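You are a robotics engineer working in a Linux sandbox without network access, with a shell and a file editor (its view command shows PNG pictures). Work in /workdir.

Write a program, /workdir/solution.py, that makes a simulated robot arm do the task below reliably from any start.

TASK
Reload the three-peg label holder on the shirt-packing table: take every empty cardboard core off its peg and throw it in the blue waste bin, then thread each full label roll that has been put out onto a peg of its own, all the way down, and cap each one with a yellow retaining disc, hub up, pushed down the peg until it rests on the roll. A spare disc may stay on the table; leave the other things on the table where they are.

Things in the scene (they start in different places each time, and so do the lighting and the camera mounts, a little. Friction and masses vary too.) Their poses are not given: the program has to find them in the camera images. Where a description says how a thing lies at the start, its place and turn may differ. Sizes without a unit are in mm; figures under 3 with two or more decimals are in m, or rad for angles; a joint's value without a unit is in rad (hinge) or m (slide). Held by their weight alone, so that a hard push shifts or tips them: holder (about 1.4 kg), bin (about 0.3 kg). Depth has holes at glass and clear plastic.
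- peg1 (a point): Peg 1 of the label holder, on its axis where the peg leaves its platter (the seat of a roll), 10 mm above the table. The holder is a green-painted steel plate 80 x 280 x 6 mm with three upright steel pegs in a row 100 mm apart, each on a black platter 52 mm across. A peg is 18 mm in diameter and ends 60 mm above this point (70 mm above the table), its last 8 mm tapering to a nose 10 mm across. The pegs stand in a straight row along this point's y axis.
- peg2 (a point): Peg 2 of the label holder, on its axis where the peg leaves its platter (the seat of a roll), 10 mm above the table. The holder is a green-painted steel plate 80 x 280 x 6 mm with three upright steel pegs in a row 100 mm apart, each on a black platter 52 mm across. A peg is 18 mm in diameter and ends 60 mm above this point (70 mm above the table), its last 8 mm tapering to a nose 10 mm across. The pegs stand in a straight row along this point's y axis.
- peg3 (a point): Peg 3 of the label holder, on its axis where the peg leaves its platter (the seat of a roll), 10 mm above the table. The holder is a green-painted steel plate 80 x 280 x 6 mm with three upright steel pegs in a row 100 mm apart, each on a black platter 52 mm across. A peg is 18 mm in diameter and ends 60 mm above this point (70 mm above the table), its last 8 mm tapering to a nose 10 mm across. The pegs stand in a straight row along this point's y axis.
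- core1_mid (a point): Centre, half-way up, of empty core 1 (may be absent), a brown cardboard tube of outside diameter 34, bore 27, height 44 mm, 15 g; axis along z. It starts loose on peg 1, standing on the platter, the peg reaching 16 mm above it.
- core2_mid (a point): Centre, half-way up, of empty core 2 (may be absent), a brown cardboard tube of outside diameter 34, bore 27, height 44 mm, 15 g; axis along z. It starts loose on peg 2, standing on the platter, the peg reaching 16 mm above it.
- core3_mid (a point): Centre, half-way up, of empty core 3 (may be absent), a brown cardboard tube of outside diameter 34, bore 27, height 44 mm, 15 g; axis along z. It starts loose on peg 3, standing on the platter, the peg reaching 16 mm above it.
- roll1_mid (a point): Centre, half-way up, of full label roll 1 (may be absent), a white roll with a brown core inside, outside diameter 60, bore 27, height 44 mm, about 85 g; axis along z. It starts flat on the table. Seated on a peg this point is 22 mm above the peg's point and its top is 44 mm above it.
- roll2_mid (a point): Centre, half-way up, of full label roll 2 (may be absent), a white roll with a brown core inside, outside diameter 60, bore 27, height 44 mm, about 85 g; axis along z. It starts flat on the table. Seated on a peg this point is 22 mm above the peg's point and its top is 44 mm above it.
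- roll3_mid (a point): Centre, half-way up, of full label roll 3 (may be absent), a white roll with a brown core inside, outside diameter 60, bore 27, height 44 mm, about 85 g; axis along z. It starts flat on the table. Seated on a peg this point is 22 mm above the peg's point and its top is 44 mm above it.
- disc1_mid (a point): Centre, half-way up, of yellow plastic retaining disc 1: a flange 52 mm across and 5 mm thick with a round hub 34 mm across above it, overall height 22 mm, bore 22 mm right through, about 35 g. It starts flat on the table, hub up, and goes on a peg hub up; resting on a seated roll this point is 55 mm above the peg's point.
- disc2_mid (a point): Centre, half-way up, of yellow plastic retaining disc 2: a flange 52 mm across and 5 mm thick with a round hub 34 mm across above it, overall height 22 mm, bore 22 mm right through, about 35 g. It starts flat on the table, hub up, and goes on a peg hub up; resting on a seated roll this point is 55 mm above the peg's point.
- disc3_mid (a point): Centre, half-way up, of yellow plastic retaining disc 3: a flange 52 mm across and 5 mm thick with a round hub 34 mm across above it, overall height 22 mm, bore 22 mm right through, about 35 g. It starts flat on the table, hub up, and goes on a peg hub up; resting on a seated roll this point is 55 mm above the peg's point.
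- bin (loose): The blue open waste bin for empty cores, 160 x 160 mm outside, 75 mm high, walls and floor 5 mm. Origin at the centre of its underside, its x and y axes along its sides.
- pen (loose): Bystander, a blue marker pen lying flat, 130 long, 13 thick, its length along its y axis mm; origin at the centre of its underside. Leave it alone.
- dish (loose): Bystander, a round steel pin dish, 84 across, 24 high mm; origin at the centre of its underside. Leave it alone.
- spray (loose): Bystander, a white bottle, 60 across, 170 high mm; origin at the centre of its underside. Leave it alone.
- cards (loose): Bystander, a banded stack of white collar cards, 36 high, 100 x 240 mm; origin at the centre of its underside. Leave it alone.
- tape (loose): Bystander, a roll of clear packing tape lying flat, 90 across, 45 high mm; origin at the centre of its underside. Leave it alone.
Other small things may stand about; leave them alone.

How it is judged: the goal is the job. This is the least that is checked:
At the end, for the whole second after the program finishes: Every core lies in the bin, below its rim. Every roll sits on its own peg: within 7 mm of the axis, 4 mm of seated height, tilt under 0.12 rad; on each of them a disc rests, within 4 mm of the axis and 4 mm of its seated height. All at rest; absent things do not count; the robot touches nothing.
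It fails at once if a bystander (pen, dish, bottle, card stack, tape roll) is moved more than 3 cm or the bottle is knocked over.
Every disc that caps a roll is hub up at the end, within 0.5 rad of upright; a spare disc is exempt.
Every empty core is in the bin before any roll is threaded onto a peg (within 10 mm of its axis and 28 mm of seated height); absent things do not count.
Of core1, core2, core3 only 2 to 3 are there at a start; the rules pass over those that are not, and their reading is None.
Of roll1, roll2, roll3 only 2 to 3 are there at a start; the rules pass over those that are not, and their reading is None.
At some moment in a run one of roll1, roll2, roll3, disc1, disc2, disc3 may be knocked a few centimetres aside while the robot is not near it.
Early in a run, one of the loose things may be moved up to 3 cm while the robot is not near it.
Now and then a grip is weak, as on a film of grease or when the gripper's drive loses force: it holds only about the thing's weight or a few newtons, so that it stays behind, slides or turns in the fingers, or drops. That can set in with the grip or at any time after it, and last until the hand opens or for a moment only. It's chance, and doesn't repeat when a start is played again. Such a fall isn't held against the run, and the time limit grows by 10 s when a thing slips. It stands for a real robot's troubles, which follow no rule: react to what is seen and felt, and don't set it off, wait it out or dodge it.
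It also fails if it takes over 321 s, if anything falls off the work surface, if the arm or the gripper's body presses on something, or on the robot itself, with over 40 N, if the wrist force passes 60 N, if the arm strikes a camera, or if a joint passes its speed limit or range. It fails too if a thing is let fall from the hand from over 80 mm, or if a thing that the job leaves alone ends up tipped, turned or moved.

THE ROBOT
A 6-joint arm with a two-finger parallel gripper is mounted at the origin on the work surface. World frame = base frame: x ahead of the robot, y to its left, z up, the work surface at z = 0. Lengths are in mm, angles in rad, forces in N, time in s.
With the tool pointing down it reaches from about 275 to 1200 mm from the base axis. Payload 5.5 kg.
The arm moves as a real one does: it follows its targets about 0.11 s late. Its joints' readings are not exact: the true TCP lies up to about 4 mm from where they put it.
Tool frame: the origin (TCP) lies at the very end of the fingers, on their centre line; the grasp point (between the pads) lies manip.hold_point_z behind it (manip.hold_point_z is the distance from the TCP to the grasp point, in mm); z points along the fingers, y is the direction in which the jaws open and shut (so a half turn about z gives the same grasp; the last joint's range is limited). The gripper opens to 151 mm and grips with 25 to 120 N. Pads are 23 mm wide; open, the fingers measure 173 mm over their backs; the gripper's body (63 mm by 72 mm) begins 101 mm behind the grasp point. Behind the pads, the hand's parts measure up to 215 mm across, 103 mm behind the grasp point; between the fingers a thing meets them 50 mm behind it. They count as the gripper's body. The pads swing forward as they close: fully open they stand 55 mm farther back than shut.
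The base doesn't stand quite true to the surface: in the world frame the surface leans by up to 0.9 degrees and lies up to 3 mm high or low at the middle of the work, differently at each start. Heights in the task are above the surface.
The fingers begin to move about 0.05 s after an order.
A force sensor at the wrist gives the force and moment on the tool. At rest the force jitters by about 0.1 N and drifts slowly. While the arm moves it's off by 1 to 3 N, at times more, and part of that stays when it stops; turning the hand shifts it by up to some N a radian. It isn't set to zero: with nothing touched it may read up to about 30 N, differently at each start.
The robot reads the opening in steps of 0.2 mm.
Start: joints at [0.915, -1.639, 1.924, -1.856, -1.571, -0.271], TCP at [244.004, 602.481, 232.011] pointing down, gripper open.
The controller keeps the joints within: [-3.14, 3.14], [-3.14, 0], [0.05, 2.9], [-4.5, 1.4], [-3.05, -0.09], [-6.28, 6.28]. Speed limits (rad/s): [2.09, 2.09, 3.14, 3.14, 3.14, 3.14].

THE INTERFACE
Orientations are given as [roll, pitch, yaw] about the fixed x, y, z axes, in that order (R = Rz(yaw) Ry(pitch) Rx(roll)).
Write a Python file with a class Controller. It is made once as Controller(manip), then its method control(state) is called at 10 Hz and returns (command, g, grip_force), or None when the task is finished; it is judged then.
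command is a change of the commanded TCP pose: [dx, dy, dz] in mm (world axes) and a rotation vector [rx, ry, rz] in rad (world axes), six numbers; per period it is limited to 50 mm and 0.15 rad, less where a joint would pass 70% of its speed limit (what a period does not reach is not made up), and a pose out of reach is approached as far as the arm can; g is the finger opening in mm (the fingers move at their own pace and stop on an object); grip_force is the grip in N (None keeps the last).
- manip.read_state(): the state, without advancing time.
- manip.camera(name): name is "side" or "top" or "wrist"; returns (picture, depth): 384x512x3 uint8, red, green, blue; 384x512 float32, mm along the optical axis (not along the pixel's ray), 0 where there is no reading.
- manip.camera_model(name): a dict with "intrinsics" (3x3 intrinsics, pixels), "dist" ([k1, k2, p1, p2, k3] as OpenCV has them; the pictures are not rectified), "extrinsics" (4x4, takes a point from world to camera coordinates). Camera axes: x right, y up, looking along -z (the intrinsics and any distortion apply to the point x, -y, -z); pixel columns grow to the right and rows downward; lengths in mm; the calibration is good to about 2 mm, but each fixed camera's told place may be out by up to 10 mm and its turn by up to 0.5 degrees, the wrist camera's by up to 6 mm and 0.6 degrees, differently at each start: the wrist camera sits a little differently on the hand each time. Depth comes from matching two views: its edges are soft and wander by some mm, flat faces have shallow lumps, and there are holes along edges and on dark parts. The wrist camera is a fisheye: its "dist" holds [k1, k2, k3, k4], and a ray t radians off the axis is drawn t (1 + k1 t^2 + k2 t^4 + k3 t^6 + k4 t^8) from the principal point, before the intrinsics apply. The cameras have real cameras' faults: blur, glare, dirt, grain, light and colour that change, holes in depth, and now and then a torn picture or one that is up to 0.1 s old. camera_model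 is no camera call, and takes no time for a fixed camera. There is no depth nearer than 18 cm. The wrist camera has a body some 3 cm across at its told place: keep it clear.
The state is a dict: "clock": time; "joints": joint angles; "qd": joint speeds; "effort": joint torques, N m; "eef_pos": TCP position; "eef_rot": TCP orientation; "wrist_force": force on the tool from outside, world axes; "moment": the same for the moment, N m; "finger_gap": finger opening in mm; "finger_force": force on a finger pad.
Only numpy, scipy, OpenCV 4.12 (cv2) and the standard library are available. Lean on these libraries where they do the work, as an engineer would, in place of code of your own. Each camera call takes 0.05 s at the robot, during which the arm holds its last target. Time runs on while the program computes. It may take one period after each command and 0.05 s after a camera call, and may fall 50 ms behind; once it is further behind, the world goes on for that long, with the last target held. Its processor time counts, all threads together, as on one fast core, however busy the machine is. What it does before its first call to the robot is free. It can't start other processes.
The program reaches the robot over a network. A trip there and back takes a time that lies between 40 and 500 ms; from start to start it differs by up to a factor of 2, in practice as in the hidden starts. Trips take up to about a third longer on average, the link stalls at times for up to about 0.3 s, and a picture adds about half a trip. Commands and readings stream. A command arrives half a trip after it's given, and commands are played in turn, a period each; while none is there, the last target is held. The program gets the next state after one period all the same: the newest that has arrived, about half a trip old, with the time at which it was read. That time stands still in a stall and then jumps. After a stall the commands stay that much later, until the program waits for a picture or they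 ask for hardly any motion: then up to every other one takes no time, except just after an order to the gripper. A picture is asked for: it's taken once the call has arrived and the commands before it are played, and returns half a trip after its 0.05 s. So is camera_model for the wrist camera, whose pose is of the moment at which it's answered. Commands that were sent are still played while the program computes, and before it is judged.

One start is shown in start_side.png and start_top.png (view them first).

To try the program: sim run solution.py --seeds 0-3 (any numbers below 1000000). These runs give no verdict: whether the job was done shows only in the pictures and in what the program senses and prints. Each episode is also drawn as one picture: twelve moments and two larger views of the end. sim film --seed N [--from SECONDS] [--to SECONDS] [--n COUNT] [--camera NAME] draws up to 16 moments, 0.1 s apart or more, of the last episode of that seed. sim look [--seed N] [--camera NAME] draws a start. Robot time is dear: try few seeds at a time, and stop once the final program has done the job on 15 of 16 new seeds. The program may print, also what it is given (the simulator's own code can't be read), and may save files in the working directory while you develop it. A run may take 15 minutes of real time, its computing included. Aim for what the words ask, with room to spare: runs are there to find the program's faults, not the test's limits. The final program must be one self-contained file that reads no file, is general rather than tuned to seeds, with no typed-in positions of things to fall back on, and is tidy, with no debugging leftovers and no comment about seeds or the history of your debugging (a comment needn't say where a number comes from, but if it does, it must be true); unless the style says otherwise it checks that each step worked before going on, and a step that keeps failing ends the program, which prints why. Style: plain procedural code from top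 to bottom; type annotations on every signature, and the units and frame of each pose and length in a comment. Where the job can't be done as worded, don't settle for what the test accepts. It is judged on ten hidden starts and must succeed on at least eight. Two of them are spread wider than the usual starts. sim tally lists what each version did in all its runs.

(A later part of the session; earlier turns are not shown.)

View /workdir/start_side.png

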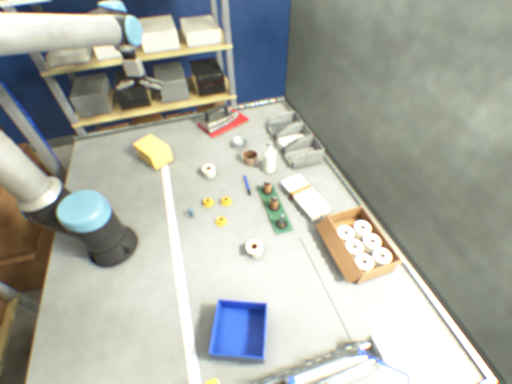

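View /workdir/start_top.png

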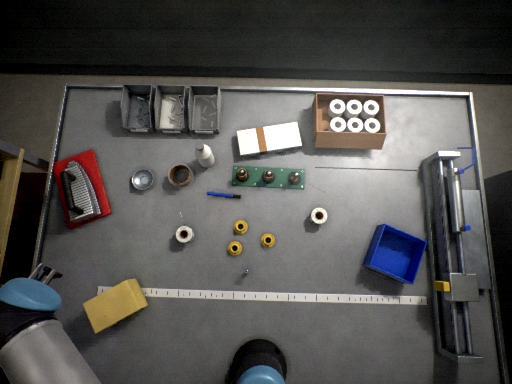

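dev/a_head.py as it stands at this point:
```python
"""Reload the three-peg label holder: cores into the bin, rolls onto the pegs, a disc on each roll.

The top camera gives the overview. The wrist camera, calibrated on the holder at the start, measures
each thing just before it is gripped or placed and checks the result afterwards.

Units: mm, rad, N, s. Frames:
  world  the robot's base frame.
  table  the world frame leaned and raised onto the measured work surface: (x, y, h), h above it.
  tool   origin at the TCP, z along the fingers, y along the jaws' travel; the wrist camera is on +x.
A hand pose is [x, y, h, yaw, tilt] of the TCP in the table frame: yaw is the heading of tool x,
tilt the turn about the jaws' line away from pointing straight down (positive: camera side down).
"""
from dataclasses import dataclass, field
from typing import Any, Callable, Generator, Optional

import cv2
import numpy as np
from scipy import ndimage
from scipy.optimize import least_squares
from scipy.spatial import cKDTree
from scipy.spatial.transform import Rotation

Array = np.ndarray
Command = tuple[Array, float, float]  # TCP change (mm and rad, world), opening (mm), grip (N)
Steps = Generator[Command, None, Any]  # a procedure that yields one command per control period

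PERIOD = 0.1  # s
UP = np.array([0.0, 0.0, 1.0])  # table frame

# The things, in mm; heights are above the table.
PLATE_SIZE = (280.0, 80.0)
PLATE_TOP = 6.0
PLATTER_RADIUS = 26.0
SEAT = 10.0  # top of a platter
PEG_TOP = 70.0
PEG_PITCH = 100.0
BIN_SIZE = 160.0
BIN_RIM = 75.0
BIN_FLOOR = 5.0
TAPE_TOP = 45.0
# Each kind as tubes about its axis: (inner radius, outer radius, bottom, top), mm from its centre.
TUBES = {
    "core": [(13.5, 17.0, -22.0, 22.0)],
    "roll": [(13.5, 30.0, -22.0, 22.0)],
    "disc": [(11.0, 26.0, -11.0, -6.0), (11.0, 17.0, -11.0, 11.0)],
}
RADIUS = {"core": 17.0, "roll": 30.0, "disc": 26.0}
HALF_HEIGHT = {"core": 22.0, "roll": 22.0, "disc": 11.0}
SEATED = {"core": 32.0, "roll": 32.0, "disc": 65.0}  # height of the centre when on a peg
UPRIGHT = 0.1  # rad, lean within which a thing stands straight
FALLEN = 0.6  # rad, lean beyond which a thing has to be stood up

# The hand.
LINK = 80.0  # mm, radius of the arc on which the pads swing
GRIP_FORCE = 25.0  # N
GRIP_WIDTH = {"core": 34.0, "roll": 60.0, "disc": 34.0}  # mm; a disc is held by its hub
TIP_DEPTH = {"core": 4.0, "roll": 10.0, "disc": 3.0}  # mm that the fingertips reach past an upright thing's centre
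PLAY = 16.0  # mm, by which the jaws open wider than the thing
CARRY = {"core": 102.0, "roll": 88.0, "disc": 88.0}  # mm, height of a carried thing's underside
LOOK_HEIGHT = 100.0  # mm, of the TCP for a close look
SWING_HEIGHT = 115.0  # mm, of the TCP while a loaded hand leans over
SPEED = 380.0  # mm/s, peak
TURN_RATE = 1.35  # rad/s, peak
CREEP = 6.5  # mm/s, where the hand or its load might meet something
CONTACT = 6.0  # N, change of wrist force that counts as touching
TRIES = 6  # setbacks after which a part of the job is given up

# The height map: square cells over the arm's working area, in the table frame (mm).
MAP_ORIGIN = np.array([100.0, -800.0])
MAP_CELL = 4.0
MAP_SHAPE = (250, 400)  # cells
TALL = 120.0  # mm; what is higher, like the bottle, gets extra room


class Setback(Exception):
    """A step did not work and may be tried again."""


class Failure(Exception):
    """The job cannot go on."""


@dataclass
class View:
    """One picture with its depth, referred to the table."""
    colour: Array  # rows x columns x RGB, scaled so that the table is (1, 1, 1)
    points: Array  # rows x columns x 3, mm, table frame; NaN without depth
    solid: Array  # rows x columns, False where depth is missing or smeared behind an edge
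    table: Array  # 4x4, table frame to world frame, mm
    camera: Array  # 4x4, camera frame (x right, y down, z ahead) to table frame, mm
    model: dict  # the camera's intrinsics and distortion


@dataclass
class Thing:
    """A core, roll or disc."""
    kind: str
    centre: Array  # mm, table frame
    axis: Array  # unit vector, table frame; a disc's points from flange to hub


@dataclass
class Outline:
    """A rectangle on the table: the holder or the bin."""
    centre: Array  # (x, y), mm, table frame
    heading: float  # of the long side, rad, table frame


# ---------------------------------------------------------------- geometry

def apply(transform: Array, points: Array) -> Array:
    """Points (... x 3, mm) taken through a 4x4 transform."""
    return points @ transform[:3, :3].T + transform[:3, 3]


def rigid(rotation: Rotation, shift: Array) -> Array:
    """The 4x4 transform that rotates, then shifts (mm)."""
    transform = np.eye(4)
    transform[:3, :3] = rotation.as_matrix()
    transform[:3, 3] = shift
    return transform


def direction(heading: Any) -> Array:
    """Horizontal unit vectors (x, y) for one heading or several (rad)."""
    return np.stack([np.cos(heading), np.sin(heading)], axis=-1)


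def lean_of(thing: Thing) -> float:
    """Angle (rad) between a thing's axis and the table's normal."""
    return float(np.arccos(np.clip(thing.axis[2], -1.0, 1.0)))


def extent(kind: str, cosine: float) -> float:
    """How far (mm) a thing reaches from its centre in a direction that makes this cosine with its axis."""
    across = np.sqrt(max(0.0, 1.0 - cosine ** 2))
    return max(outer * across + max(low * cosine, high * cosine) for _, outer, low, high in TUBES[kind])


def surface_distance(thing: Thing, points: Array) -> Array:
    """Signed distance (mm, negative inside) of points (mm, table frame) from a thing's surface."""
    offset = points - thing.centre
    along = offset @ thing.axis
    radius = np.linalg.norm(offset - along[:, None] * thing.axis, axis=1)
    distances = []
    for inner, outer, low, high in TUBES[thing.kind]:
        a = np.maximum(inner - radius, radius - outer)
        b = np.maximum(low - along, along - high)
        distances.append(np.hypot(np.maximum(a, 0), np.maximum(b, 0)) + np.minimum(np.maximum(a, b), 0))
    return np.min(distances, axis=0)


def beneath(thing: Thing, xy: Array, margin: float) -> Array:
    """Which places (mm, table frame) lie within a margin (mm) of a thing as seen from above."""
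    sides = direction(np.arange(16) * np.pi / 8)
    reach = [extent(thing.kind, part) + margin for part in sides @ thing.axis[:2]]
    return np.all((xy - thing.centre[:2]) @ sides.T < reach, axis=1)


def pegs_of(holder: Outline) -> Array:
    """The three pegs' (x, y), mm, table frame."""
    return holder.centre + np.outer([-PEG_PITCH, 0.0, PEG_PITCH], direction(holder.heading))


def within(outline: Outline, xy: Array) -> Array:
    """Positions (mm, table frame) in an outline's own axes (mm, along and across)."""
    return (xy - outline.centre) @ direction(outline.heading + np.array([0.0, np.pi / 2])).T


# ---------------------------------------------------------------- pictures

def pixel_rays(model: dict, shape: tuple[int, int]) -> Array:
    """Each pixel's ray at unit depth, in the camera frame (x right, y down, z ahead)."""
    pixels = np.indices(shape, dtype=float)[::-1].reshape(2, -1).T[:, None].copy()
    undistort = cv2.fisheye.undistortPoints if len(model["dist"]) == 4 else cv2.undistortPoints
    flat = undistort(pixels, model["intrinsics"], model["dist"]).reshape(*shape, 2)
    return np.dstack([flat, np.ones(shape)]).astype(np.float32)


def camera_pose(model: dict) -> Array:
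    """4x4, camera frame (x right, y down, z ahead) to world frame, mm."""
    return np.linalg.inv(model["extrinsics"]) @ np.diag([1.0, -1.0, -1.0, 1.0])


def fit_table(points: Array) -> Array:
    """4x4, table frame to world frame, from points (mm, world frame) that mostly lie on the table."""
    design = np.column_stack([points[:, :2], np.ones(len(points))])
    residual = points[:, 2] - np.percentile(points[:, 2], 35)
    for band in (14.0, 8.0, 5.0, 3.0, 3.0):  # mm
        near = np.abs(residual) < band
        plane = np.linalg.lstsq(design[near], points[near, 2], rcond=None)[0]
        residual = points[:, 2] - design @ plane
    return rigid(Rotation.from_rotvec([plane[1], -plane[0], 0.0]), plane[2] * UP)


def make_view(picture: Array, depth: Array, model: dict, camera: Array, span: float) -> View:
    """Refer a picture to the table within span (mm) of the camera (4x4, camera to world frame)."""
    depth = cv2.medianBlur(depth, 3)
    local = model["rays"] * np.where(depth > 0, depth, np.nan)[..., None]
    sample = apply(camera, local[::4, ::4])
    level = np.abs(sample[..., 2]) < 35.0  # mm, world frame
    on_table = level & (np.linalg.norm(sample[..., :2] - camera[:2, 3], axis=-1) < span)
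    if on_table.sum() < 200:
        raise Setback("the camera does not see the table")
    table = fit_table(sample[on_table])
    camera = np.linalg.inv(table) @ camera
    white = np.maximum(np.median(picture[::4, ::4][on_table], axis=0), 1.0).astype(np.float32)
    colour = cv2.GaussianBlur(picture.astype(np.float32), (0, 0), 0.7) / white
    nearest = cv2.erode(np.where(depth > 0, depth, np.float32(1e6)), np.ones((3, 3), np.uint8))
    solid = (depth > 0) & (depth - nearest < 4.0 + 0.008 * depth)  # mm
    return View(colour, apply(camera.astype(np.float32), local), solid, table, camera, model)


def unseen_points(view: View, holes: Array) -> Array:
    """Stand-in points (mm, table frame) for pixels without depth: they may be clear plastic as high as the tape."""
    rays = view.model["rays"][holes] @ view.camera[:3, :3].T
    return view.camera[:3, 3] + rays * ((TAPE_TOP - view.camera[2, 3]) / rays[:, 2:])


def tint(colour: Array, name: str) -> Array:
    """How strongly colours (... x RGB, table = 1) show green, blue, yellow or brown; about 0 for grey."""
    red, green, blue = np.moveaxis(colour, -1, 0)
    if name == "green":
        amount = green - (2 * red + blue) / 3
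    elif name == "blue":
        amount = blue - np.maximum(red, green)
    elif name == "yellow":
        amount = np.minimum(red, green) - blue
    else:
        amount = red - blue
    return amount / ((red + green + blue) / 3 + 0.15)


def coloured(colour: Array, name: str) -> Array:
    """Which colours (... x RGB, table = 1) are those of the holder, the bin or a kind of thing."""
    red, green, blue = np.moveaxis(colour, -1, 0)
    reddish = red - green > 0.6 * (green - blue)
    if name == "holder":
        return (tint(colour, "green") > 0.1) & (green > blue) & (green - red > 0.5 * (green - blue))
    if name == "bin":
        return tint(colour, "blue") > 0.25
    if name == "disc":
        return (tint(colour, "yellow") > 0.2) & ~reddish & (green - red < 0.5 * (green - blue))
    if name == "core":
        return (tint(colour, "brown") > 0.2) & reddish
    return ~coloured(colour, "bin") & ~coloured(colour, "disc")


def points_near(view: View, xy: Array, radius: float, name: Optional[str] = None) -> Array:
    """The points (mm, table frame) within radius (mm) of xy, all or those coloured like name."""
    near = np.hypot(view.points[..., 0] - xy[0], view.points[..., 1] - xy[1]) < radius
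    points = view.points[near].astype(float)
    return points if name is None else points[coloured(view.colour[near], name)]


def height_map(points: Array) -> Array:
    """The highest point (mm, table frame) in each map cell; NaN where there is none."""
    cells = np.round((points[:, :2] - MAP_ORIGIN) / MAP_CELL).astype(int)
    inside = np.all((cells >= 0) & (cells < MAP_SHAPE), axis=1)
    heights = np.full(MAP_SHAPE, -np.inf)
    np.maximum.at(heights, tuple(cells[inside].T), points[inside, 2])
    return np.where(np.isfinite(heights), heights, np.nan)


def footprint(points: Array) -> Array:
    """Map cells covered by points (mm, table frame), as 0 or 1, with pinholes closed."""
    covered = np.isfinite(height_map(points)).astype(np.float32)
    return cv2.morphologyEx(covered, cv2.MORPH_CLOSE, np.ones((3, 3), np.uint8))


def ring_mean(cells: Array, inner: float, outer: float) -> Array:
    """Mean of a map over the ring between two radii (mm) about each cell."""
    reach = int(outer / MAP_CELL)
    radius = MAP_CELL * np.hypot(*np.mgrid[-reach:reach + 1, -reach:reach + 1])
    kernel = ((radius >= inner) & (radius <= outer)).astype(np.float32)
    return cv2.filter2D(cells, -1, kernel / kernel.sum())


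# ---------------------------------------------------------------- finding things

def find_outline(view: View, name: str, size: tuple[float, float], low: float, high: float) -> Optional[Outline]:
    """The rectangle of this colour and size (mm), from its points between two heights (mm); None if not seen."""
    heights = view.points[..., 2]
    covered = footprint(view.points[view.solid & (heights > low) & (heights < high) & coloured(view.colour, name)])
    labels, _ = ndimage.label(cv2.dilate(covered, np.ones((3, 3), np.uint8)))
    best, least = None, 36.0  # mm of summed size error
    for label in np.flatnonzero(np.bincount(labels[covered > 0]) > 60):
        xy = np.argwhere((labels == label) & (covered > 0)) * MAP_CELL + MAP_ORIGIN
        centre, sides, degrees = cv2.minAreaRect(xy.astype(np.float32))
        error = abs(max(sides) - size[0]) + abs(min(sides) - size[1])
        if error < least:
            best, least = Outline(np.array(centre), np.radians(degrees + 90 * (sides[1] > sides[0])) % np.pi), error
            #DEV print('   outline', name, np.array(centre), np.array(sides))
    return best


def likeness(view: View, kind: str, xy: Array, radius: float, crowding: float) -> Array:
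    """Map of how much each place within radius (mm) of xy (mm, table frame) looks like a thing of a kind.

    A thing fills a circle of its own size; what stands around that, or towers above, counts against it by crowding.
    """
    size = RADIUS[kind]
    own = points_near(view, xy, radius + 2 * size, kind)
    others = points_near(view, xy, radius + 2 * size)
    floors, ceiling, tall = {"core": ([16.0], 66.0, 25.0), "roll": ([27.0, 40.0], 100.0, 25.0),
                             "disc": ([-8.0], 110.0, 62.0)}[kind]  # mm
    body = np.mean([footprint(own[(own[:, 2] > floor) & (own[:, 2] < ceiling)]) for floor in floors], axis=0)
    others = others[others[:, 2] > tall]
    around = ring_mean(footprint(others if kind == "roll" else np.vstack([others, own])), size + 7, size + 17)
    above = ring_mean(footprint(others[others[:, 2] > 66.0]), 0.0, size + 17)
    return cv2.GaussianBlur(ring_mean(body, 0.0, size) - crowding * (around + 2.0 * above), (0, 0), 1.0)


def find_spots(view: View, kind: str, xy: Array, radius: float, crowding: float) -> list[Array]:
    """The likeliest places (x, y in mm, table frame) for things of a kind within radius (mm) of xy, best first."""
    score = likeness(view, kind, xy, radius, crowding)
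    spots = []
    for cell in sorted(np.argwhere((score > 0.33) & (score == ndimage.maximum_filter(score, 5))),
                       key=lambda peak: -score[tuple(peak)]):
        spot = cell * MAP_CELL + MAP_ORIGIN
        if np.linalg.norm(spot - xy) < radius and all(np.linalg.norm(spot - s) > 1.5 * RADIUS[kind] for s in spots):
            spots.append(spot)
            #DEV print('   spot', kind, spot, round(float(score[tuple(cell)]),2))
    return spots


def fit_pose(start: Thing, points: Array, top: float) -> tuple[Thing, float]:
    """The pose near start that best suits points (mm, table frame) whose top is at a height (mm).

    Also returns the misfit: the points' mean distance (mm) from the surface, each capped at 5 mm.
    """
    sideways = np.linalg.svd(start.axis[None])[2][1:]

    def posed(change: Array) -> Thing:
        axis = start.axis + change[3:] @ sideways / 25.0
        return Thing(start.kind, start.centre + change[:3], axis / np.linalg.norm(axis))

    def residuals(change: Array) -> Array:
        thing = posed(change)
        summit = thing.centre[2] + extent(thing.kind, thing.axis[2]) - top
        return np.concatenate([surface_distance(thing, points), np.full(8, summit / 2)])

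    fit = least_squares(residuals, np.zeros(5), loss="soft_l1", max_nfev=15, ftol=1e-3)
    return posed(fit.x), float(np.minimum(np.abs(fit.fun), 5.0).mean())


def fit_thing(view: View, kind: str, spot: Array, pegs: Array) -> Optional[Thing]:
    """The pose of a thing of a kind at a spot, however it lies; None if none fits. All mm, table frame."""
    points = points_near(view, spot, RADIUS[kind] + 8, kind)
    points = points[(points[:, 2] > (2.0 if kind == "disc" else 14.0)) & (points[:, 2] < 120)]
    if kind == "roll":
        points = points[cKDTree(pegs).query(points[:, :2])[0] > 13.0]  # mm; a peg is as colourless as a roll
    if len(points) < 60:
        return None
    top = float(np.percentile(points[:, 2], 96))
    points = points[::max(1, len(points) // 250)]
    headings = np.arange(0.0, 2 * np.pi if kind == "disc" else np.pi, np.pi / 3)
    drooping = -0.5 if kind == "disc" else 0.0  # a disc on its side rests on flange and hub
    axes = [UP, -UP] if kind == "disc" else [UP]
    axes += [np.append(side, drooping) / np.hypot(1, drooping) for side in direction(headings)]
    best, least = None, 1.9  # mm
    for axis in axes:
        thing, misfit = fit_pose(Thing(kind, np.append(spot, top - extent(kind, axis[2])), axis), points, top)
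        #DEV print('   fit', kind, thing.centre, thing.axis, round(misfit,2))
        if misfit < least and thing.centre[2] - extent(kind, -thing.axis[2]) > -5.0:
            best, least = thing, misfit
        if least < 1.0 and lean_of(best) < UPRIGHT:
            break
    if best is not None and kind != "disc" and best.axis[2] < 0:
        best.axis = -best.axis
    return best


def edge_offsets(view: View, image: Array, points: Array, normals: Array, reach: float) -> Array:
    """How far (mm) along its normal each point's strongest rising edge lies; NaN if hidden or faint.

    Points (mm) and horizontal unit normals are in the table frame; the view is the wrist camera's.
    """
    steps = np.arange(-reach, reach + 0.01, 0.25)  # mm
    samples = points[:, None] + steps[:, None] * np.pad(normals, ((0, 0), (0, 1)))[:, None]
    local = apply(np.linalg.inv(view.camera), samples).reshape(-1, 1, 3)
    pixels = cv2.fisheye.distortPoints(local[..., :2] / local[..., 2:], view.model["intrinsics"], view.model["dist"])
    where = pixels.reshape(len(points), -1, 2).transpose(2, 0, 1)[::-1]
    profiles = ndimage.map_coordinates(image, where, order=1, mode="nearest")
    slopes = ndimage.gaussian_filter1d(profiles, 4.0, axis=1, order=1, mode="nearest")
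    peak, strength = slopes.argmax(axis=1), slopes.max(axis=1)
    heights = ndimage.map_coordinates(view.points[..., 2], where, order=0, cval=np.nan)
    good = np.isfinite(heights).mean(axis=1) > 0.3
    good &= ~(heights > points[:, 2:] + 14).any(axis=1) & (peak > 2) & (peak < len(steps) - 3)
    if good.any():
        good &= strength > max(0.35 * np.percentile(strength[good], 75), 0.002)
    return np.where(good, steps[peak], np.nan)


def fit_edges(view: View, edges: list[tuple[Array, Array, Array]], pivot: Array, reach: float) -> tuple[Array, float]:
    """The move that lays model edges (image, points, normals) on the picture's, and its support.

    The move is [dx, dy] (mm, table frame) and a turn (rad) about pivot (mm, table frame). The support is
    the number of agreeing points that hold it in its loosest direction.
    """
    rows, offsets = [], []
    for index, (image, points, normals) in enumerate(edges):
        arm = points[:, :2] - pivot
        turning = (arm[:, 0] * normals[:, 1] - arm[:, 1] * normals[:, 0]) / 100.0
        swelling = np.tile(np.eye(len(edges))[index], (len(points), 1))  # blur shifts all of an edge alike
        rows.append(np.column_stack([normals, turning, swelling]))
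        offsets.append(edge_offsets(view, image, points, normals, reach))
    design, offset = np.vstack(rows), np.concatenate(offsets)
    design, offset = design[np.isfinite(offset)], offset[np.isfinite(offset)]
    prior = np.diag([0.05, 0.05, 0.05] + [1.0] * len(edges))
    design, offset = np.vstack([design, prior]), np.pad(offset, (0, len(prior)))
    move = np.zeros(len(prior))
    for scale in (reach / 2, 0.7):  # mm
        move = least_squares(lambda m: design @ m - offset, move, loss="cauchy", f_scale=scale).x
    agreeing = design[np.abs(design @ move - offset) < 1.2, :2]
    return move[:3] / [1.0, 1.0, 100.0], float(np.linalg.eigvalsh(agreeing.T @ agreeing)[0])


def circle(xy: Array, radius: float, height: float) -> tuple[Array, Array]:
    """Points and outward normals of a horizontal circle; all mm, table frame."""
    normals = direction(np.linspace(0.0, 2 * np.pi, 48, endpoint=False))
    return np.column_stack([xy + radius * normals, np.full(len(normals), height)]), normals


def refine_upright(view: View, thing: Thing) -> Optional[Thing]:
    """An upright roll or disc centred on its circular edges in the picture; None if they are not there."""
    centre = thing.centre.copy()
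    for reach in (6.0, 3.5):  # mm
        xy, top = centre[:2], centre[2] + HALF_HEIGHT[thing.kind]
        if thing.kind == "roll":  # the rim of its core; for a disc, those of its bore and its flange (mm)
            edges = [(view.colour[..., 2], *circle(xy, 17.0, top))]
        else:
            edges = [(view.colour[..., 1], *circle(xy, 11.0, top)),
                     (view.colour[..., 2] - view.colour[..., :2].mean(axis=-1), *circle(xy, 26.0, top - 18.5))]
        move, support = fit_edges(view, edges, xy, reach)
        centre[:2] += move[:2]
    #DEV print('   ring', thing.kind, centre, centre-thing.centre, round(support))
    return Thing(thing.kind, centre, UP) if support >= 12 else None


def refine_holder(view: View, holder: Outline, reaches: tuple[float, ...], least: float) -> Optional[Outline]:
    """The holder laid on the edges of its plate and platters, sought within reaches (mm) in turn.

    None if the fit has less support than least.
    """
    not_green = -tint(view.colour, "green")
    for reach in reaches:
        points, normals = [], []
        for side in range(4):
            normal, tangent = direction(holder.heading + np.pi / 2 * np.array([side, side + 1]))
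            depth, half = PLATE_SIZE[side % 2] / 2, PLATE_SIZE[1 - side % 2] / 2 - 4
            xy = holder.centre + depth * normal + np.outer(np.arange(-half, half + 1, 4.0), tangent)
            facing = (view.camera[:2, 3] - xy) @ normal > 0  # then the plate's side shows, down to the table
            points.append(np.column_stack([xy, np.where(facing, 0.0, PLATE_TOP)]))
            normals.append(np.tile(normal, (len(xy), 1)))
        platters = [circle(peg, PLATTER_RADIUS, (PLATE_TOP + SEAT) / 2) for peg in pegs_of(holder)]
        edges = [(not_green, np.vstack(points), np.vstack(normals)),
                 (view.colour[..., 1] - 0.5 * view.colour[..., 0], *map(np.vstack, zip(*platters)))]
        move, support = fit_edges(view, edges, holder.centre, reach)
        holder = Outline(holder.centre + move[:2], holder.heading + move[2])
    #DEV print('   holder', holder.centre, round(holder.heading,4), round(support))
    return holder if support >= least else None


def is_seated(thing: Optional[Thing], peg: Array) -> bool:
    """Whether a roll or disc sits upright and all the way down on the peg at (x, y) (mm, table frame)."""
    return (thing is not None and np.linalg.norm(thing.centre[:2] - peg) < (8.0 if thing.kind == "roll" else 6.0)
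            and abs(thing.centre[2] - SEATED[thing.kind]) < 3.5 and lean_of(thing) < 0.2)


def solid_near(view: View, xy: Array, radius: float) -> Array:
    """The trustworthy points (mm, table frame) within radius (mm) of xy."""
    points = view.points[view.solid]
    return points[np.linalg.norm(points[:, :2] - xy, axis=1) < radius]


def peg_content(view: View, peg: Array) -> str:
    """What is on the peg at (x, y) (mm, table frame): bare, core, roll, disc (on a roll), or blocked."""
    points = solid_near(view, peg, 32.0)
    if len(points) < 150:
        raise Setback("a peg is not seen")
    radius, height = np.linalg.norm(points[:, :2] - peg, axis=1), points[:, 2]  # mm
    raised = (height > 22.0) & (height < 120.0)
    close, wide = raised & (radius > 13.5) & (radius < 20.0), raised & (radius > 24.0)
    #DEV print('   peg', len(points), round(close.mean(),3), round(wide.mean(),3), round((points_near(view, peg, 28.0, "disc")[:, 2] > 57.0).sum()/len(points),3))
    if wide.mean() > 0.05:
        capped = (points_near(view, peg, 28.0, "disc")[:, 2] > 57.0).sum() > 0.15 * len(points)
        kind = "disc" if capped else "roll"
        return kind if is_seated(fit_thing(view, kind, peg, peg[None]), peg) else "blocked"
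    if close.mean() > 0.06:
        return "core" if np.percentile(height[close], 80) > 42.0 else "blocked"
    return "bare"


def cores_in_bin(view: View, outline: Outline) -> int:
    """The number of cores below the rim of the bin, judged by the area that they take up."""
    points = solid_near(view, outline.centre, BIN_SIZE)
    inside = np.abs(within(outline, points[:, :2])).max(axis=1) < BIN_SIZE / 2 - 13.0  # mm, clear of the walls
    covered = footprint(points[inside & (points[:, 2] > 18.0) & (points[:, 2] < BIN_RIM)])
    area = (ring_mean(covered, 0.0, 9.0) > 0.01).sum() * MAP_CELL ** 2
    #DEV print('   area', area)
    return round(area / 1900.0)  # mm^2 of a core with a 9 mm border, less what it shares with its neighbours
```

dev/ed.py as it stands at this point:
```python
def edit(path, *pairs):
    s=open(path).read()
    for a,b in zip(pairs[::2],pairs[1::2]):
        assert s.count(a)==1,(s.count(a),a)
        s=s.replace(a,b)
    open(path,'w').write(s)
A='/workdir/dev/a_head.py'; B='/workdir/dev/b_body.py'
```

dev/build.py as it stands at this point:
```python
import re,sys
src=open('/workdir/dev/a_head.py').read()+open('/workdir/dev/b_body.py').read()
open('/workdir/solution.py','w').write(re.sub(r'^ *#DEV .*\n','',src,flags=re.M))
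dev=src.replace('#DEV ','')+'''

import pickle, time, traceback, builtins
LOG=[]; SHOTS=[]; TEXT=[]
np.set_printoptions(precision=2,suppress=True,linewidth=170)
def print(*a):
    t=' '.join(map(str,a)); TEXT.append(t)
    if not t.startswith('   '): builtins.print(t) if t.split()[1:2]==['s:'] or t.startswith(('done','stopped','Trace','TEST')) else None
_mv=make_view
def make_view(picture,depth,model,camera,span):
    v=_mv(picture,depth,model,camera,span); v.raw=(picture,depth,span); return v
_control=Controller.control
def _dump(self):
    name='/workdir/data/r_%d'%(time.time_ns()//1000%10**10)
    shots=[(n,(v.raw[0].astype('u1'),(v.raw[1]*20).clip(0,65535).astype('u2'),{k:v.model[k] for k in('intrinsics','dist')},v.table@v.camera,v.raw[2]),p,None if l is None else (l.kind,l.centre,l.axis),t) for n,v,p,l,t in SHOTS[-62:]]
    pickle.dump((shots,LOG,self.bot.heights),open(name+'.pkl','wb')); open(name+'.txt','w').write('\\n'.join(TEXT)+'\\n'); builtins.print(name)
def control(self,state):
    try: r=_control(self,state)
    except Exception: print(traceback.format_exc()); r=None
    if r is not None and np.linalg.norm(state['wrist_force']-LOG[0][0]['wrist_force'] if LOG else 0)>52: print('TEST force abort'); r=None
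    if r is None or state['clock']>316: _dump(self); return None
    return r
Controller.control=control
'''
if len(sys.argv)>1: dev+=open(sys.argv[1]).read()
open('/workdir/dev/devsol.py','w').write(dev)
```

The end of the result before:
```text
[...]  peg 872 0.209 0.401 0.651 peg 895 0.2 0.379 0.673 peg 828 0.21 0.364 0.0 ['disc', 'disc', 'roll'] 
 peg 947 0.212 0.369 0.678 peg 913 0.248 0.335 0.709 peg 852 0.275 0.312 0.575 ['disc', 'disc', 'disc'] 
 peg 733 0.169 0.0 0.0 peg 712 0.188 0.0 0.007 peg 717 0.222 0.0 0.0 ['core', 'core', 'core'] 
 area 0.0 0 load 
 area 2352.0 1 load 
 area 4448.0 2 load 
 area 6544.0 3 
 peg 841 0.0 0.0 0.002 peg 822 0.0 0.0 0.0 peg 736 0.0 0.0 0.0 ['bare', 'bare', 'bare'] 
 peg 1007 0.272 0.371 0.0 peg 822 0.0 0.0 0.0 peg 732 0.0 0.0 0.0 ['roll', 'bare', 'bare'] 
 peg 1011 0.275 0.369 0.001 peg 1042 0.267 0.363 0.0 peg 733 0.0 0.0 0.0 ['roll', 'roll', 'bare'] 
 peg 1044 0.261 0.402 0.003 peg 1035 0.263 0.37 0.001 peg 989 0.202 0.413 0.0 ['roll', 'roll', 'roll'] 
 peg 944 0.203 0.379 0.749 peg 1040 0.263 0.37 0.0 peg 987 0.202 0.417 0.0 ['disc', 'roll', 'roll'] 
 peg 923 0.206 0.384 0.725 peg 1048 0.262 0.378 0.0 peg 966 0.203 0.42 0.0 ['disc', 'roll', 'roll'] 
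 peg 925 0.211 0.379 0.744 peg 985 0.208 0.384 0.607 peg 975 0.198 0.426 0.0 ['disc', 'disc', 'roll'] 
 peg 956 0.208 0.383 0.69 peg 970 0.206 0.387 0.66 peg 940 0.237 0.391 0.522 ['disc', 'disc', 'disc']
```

```bash
cd /workdir; sed -i 's/area \/ 1900.0/area \/ 2000.0/' dev/a_head.py; rm data/r_*.pkl; mv data/r_*.txt data/old; python3 dev/build.py dev/test_drop.py; sim run dev/devsol.py --seeds 9,15; for f in data/r_*.txt; do echo == $f; grep -vE '^   ' $f | cut -c1-170 | awk '/TEST drop/{p=1} p'; done
```

```text
seed 9: ran (234.66 s, 1.99 s of it while the program computed)
  peaks (forces smoothed over 0.04 s; joint_speed as a share of its limit): {'wrist_N': 18.68, 'joint_speed': 0.42}
  printed:
    59 s: the grip on the roll is weak
    TEST drop roll [ -4.43 -19.53]
    99 s: test drop
    TEST drop disc [30.59 18.39]
    190 s: test drop
    done after 233 s: 2 rolls threaded and capped
    /workdir/data/r_7115549582
seed 15: ran (207.43 s, 1.57 s of it while the program computed)
  peaks (forces smoothed over 0.04 s; joint_speed as a share of its limit): {'wrist_N': 16.3, 'joint_speed': 0.41}
  printed:
    TEST drop roll [-10.5  -19.77]
    86 s: test drop
    TEST drop disc [-21.11  26.3 ]
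    180 s: test drop
    done after 206 s: 2 rolls threaded and capped
    /workdir/data/r_6983974292
seed 9 drawn, picture: /workdir/pics/film_32_9.png
seed 15 drawn, picture: /workdir/pics/film_32_15.png
2 run
== data/r_6983974292.txt
TEST drop roll [-10.5  -19.77]
86 s: test drop
88.5 contents ['roll', 'blocked', 'bare']
91.3 pick Thing(kind='roll', centre=array([ 594.22, -116.57,   36.98]), axis=array([0.5 , 0.86, 0.11])) [ 594.22 -116.57   21.14    1.05    0.  ] 3.7307113816279127
101.3 put down Thing(kind='roll', centre=array([  0.  ,   0.  , -15.84]), axis=array([ 0.99,  0.  , -0.11])) [500.   -60.    24.08   1.05  -1.1 ]
112.9 pick Thing(kind='roll', centre=array([489.4 , -81.16,  22.  ]), axis=array([0., 0., 1.])) [489.4  -81.16   6.16   1.31   0.  ] 14.0
120.5 contents ['roll', 'bare', 'bare']
120.5 thread roll 1 [619.82 -80.21  16.16   1.47   0.  ] 14.0
131.6 contents ['roll', 'roll', 'bare']
151.6 pick Thing(kind='disc', centre=array([480.36, 316.7 ,  11.  ]), axis=array([0., 0., 1.])) [480.36 316.7    6.17   1.57   0.  ] 14.0
157.2 thread disc 0 [ 610.05 -180.04   60.17    1.47    0.  ] 14.0
168.3 contents ['disc', 'roll', 'bare']
171.0 pick Thing(kind='disc', centre=array([584.73, 237.86,  11.  ]), axis=array([0., 0., 1.])) [584.73 237.86   6.17   1.57   0.  ] 14.0
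TEST drop disc [-21.11  26.3 ]
180 s: test drop
181.9 contents ['disc', 'roll', 'bare']
190.5 pick Thing(kind='disc', centre=array([ 440.85, -232.86,   11.  ]), axis=array([0., 0., 1.])) [ 440.85 -232.86    6.17    1.57    0.  ] 14.0
195.9 thread disc 1 [619.94 -80.72  60.17   1.47   0.  ] 14.0
205.7 contents ['disc', 'disc', 'bare']
done after 206 s: 2 rolls threaded and capped
== data/r_7115549582.txt
TEST drop roll [ -4.43 -19.53]
99 s: test drop
100.7 contents ['roll', 'blocked', 'bare']
102.9 pick Thing(kind='roll', centre=array([ 678.31, -143.46,   37.03]), axis=array([0.35, 0.93, 0.11])) [ 678.31 -143.46   21.19    1.21   -0.  ] 11.599527914312432
110.4 put down Thing(kind='roll', centre=array([  0.  ,   0.  , -15.84]), axis=array([ 0.99,  0.  , -0.11])) [ 560.   -180.     23.9     1.73   -1.1 ]
121.6 pick Thing(kind='roll', centre=array([ 562.82, -204.65,   22.  ]), axis=array([0., 0., 1.])) [ 562.82 -204.65    6.16    1.83    0.  ] 14.0
128.8 contents ['roll', 'bare', 'bare']
128.8 thread roll 1 [ 674.01 -103.62   16.16    1.71    0.  ] 14.0
139.9 contents ['roll', 'roll', 'bare']
158.9 pick Thing(kind='disc', centre=array([497.86,  -4.67,  11.  ]), axis=array([0., 0., 1.])) [497.86  -4.67   6.17   1.83   0.  ] 14.0
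164.4 thread disc 0 [ 687.47 -202.94   60.17    1.71    0.  ] 14.0
173.9 contents ['disc', 'roll', 'bare']
181.0 pick Thing(kind='disc', centre=array([588.46, 354.75,  11.  ]), axis=array([0., 0., 1.])) [588.46 354.75   6.17   1.83   0.  ] 14.0
TEST drop disc [30.59 18.39]
190 s: test drop
192.3 contents ['disc', 'roll', 'bare']
195.6 pick Thing(kind='disc', centre=array([724.1 , -71.12,  14.13]), axis=array([ 0.24, -0.01, -0.97])) [722.1  -70.99  10.05   0.26   0.  ] 4.4710557773097435
201.9 put down Thing(kind='disc', centre=array([ 1.9 ,  0.  , -4.08]), axis=array([0.22, 0.07, 0.97])) [540.   -80.    20.23  -0.79  -1.1 ]
218.3 pick Thing(kind='disc', centre=array([ 470.37, -148.7 ,   11.  ]), axis=array([0., 0., 1.])) [ 470.37 -148.7     6.17    1.83    0.  ] 14.0
223.6 thread disc 1 [ 673.91 -104.11   60.17    1.71    0.  ] 14.0
233.0 contents ['disc', 'disc', 'bare']
done after 233 s: 2 rolls threaded and capped
```

```bash
cd /workdir; python3 dev/build.py; grep -c DEV solution.py; md5sum solution.py; sim run solution.py --seeds 200-207
```

```text
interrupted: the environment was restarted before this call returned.
```

Call bash:
```json
{"restart": true}
```

```bash
cd /workdir; ls -la solution.py; grep -c DEV solution.py; md5sum solution.py; python3 -m py_compile solution.py && echo compiles; python3 - <<'E'
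import re
src=open('dev/a_head.py').read()+open('dev/b_body.py').read()
print('matches sources', re.sub(r'^ *#DEV .*\n','',src,flags=re.M)==open('solution.py').read())
E
pgrep -af 'sim ' ; ls -lat pics | head -12; timeout 30 sim tally
```

```text
-rw-r--r-- 1 agent agent 69086 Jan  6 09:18 solution.py
0
cf60e5ce73317044b19e308121106dbb  solution.py
compiles
matches sources True
total 64228
drwxr-xr-x 7 agent agent    4096 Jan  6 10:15 ..
-rw-r--r-- 1 agent agent 1708033 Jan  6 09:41 film_40_203.png
drwxr-xr-x 2 agent agent    4096 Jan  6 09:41 .
-rw-r--r-- 1 agent agent 1867602 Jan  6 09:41 film_40_202.png
-rw-r--r-- 1 agent agent 1768488 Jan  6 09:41 film_40_201.png
-rw-r--r-- 1 agent agent 1851315 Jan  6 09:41 film_40_200.png
-rw-r--r-- 1 agent agent 1849066 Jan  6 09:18 film_32_15.png
-rw-r--r-- 1 agent agent 1843440 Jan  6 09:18 film_32_9.png
-rw-r--r-- 1 agent agent 1859729 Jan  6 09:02 film_30_128.png
-rw-r--r-- 1 agent agent 1905439 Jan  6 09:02 film_30_122.png
-rw-r--r-- 1 agent agent 1861079 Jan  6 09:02 film_30_120.png
versions 1-2: 7 runs
version 3, dev/devsol.py: 1 runs, on seeds 1; peak wrist force 23 N, highest fall 0 mm, largest shift of a thing to be left alone 0 mm
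version 4, dev/devsol.py: 1 runs, on seeds 4; peak wrist force 22 N, highest fall 0 mm, largest shift of a thing to be left alone 0 mm
version 5, dev/devsol.py: 4 runs, on seeds 2-3,5-6; peak wrist force 29 N, highest fall 2 mm, largest shift of a thing to be left alone 0 mm
version 6, dev/devsol.py: 1 runs, on seeds 7; peak wrist force 23 N, highest fall 0 mm, largest shift of a thing to be left alone 0 mm
version 7, dev/devsol.py: 1 runs, on seeds 8; peak wrist force 15 N, highest fall 3 mm, largest shift of a thing to be left alone 0 mm
version 8, dev/devsol_a.py: 1 runs, on seeds 8; peak wrist force 16 N, highest fall 7 mm, largest shift of a thing to be left alone 0 mm
version 9, dev/devsol.py: 2 runs, on seeds 9-10; peak wrist force 18 N, highest fall 16 mm, largest shift of a thing to be left alone 0 mm
version 10, dev/devsol.py: 4 runs, on seeds 11-14; peak wrist force 20 N, highest fall 0 mm, largest shift of a thing to be left alone 5 mm
version 11, dev/devsol.py: 4 runs, on seeds 11,118,120,127; peak wrist force 23 N, highest fall 0 mm, largest shift of a thing to be left alone 0 mm
version 12, dev/devsol.py: 4 runs, on seeds 100,120,122,128; peak wrist force 19 N, highest fall 0 mm, largest shift of a thing to be left alone 0 mm
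version 13, dev/devsol.py: 2 runs, on seeds 9,15; peak wrist force 19 N, highest fall 15 mm, largest shift of a thing to be left alone 0 mm
version 14, solution.py as it stands: 8 runs, on seeds 200-207; peak wrist force 22 N, highest fall 0 mm, largest shift of a thing to be left alone 0 mm
```

```bash
cd /workdir; grep -l 'seed 20[0-7]' /tmp/bash_jobs.*/*/stdout 2>/dev/null | xargs -r cat; echo ---; ls pics | grep _20; python3 - <<'E'
import cv2,numpy as np,glob
ims=[cv2.imread(f) for f in sorted(glob.glob('pics/film_40_*.png'))]
ends=[cv2.resize(i[675:],None,fx=0.8,fy=0.8) for i in ims]
cv2.imwrite('m.png',np.vstack([np.hstack(ends[i:i+2]) for i in range(0,len(ends)-1,2)]))
E
for s in 204 205 206 207; do timeout 25 sim film --seed $s --from 140 --n 4 --camera top & done; wait
```

View /workdir/m.png

```text
0
cf60e5ce73317044b19e308121106dbb  solution.py
seed 200: ran (182.83 s, 0.73 s of it while the program computed)
  peaks (forces smoothed over 0.04 s; joint_speed as a share of its limit): {'wrist_N': 17.93, 'joint_speed': 0.41}
  printed:
    done after 181 s: 3 rolls threaded and capped
seed 201: ran (160.37 s, 0.78 s of it while the program computed)
  peaks (forces smoothed over 0.04 s; joint_speed as a share of its limit): {'wrist_N': 18.17, 'joint_speed': 0.41}
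  printed:
    done after 159 s: 2 rolls threaded and capped
seed 202: ran (157.22 s, 1.02 s of it while the program computed)
  peaks (forces smoothed over 0.04 s; joint_speed as a share of its limit): {'wrist_N': 16.72, 'joint_speed': 0.41}
  printed:
    done after 156 s: 2 rolls threaded and capped
seed 203: ran (180.25 s, 1.04 s of it while the program computed)
  peaks (forces smoothed over 0.04 s; joint_speed as a share of its limit): {'wrist_N': 18.47, 'joint_speed': 0.41}
  printed:
    37 s: the grip on the core is weak
    61 s: the grip on the core is weak
    done after 179 s: 2 rolls threaded and capped
seed 204: ran (151.08 s, 0.89 s of it while the program computed)
  peaks (forces smoothed over 0.04 s; joint_speed as a share of its limit): {'wrist_N': 21.84, 'joint_speed': 0.41}
  printed:
    done after 149 s: 2 rolls threaded and capped
seed 205: ran (165.6 s, 0.8 s of it while the program computed)
  peaks (forces smoothed over 0.04 s; joint_speed as a share of its limit): {'wrist_N': 14.96, 'joint_speed': 0.41}
  printed:
    done after 164 s: 2 rolls threaded and capped
seed 206: ran (140.81 s, 0.96 s of it while the program computed)
  peaks (forces smoothed over 0.04 s; joint_speed as a share of its limit): {'wrist_N': 15.7, 'joint_speed': 0.41}
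  printed:
    done after 139 s: 2 rolls threaded and capped
seed 207: ran (187.52 s, 0.74 s of it while the program computed)
  peaks (forces smoothed over 0.04 s; joint_speed as a share of its limit): {'wrist_N': 22.11, 'joint_speed': 0.41}
  printed:
    done after 186 s: 3 rolls threaded and capped
seed 200 drawn, picture: /workdir/pics/film_40_200.png
seed 201 drawn, picture: /workdir/pics/film_40_201.png
seed 202 drawn, picture: /workdir/pics/film_40_202.png
seed 203 drawn, picture: /workdir/pics/film_40_203.png
---
film_40_200.png
film_40_201.png
film_40_202.png
film_40_203.png
picture: /workdir/pics/part_1_206.png
picture: /workdir/pics/part_2_205.png
picture: /workdir/pics/part_3_204.png
picture: /workdir/pics/part_4_207.png
```

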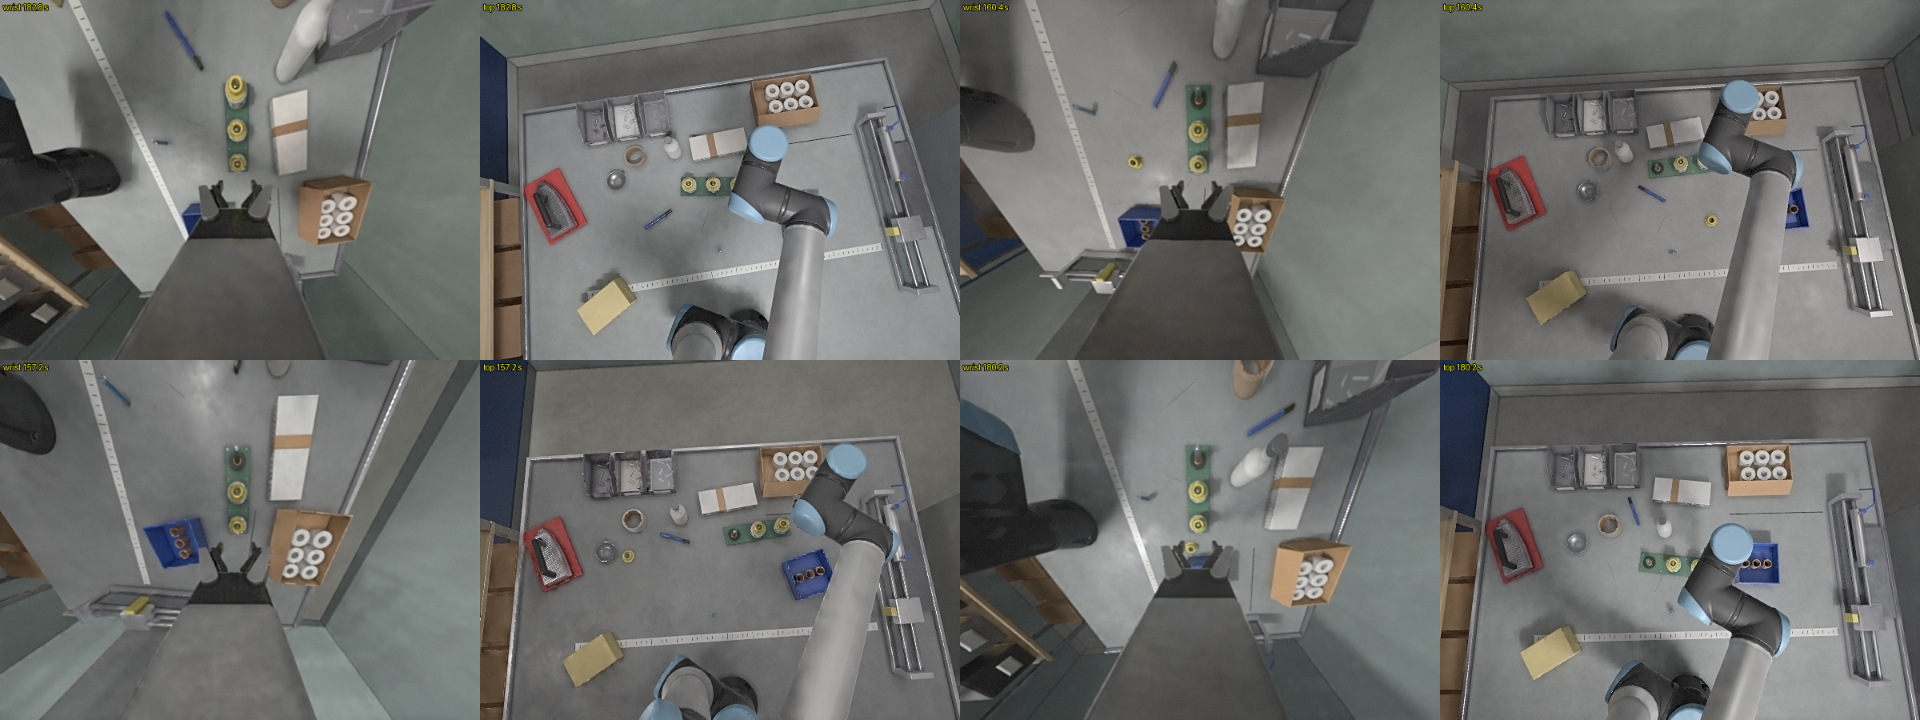

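```bash
cd /workdir; for p in 204:150.5 205:165 206:140.3 207:187; do timeout 40 sim film --seed ${p%:*} --from ${p#*:} --n 1 --camera wrist & done > ends.txt; wait; cat ends.txt; python3 - <<'E'
import cv2,numpy as np,ast,re
fs=sorted((l.split()[1] for l in open('ends.txt') if l.startswith('picture')),key=lambda f:f[-7:])
ims=[cv2.imread(f) for f in fs]; print(fs,[i.shape for i in ims])
cv2.imwrite('m.png',np.hstack([cv2.resize(i,(480,int(480*ims[0].shape[0]/ims[0].shape[1]))) for i in ims]) if ims[0].shape[1]<2*ims[0].shape[0] else np.vstack(ims))
s=open('solution.py').read(); t=ast.parse(s)
fn=[f for f in ast.walk(t) if isinstance(f,ast.FunctionDef)]
print('unannotated',[f.name for f in fn if f.returns is None or any(a.annotation is None and a.arg!='self' for a in f.args.args)])
print('unused',[f.name for f in fn if len(re.findall(r'\b'+f.name+r'\b',s))<2])
print('leftovers',re.findall(r'(?i)seed|debug|pickle|open\(|TODO',s), 'prints',s.count('print('))
E
md5sum solution.py
```

View /workdir/m.png

```text
picture: /workdir/pics/part_5_204.png
picture: /workdir/pics/part_5_205.png
picture: /workdir/pics/part_7_207.png
picture: /workdir/pics/part_8_206.png
['/workdir/pics/part_5_204.png', '/workdir/pics/part_5_205.png', '/workdir/pics/part_8_206.png', '/workdir/pics/part_7_207.png'] [(450, 1200, 3), (450, 1200, 3), (450, 1200, 3), (450, 1200, 3)]
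unannotated []
unused ['__init__']
leftovers [] prints 9
cf60e5ce73317044b19e308121106dbb  solution.py
```

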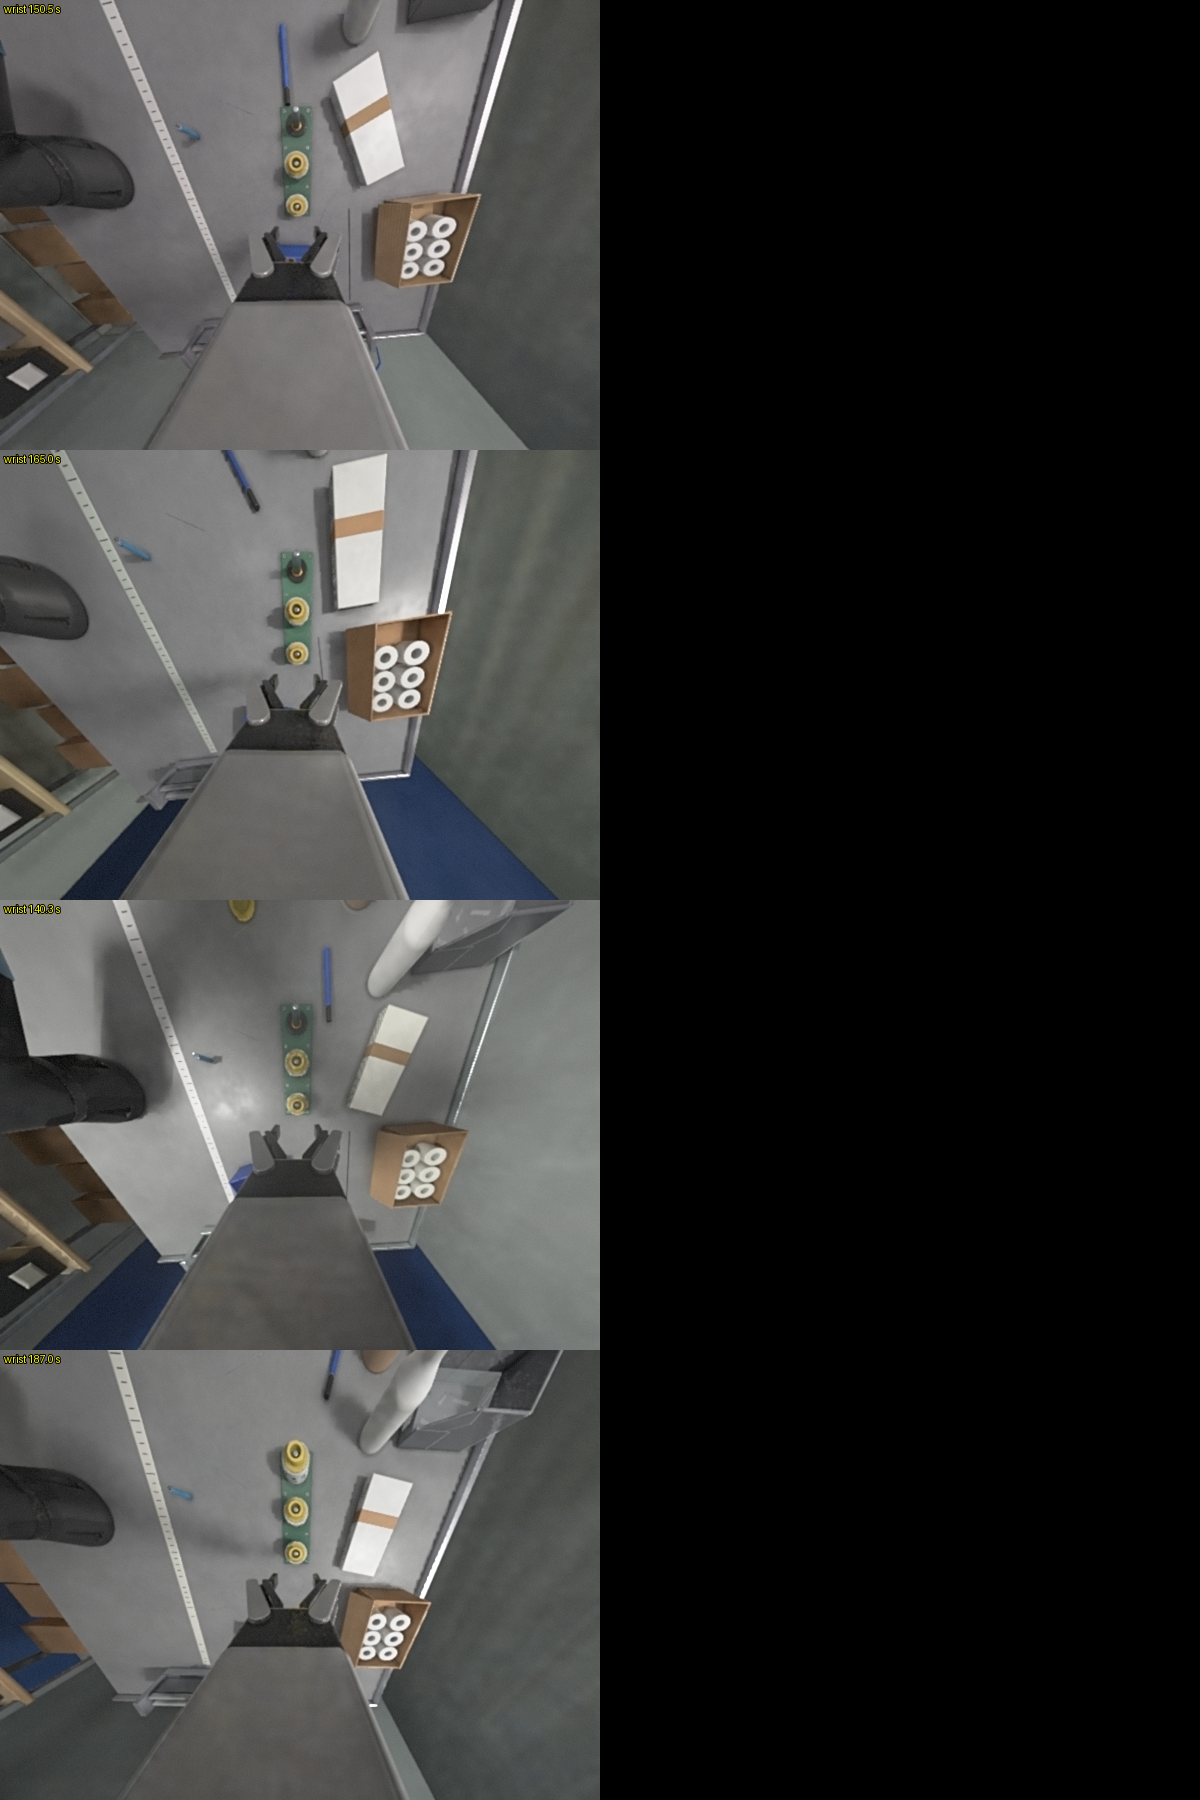

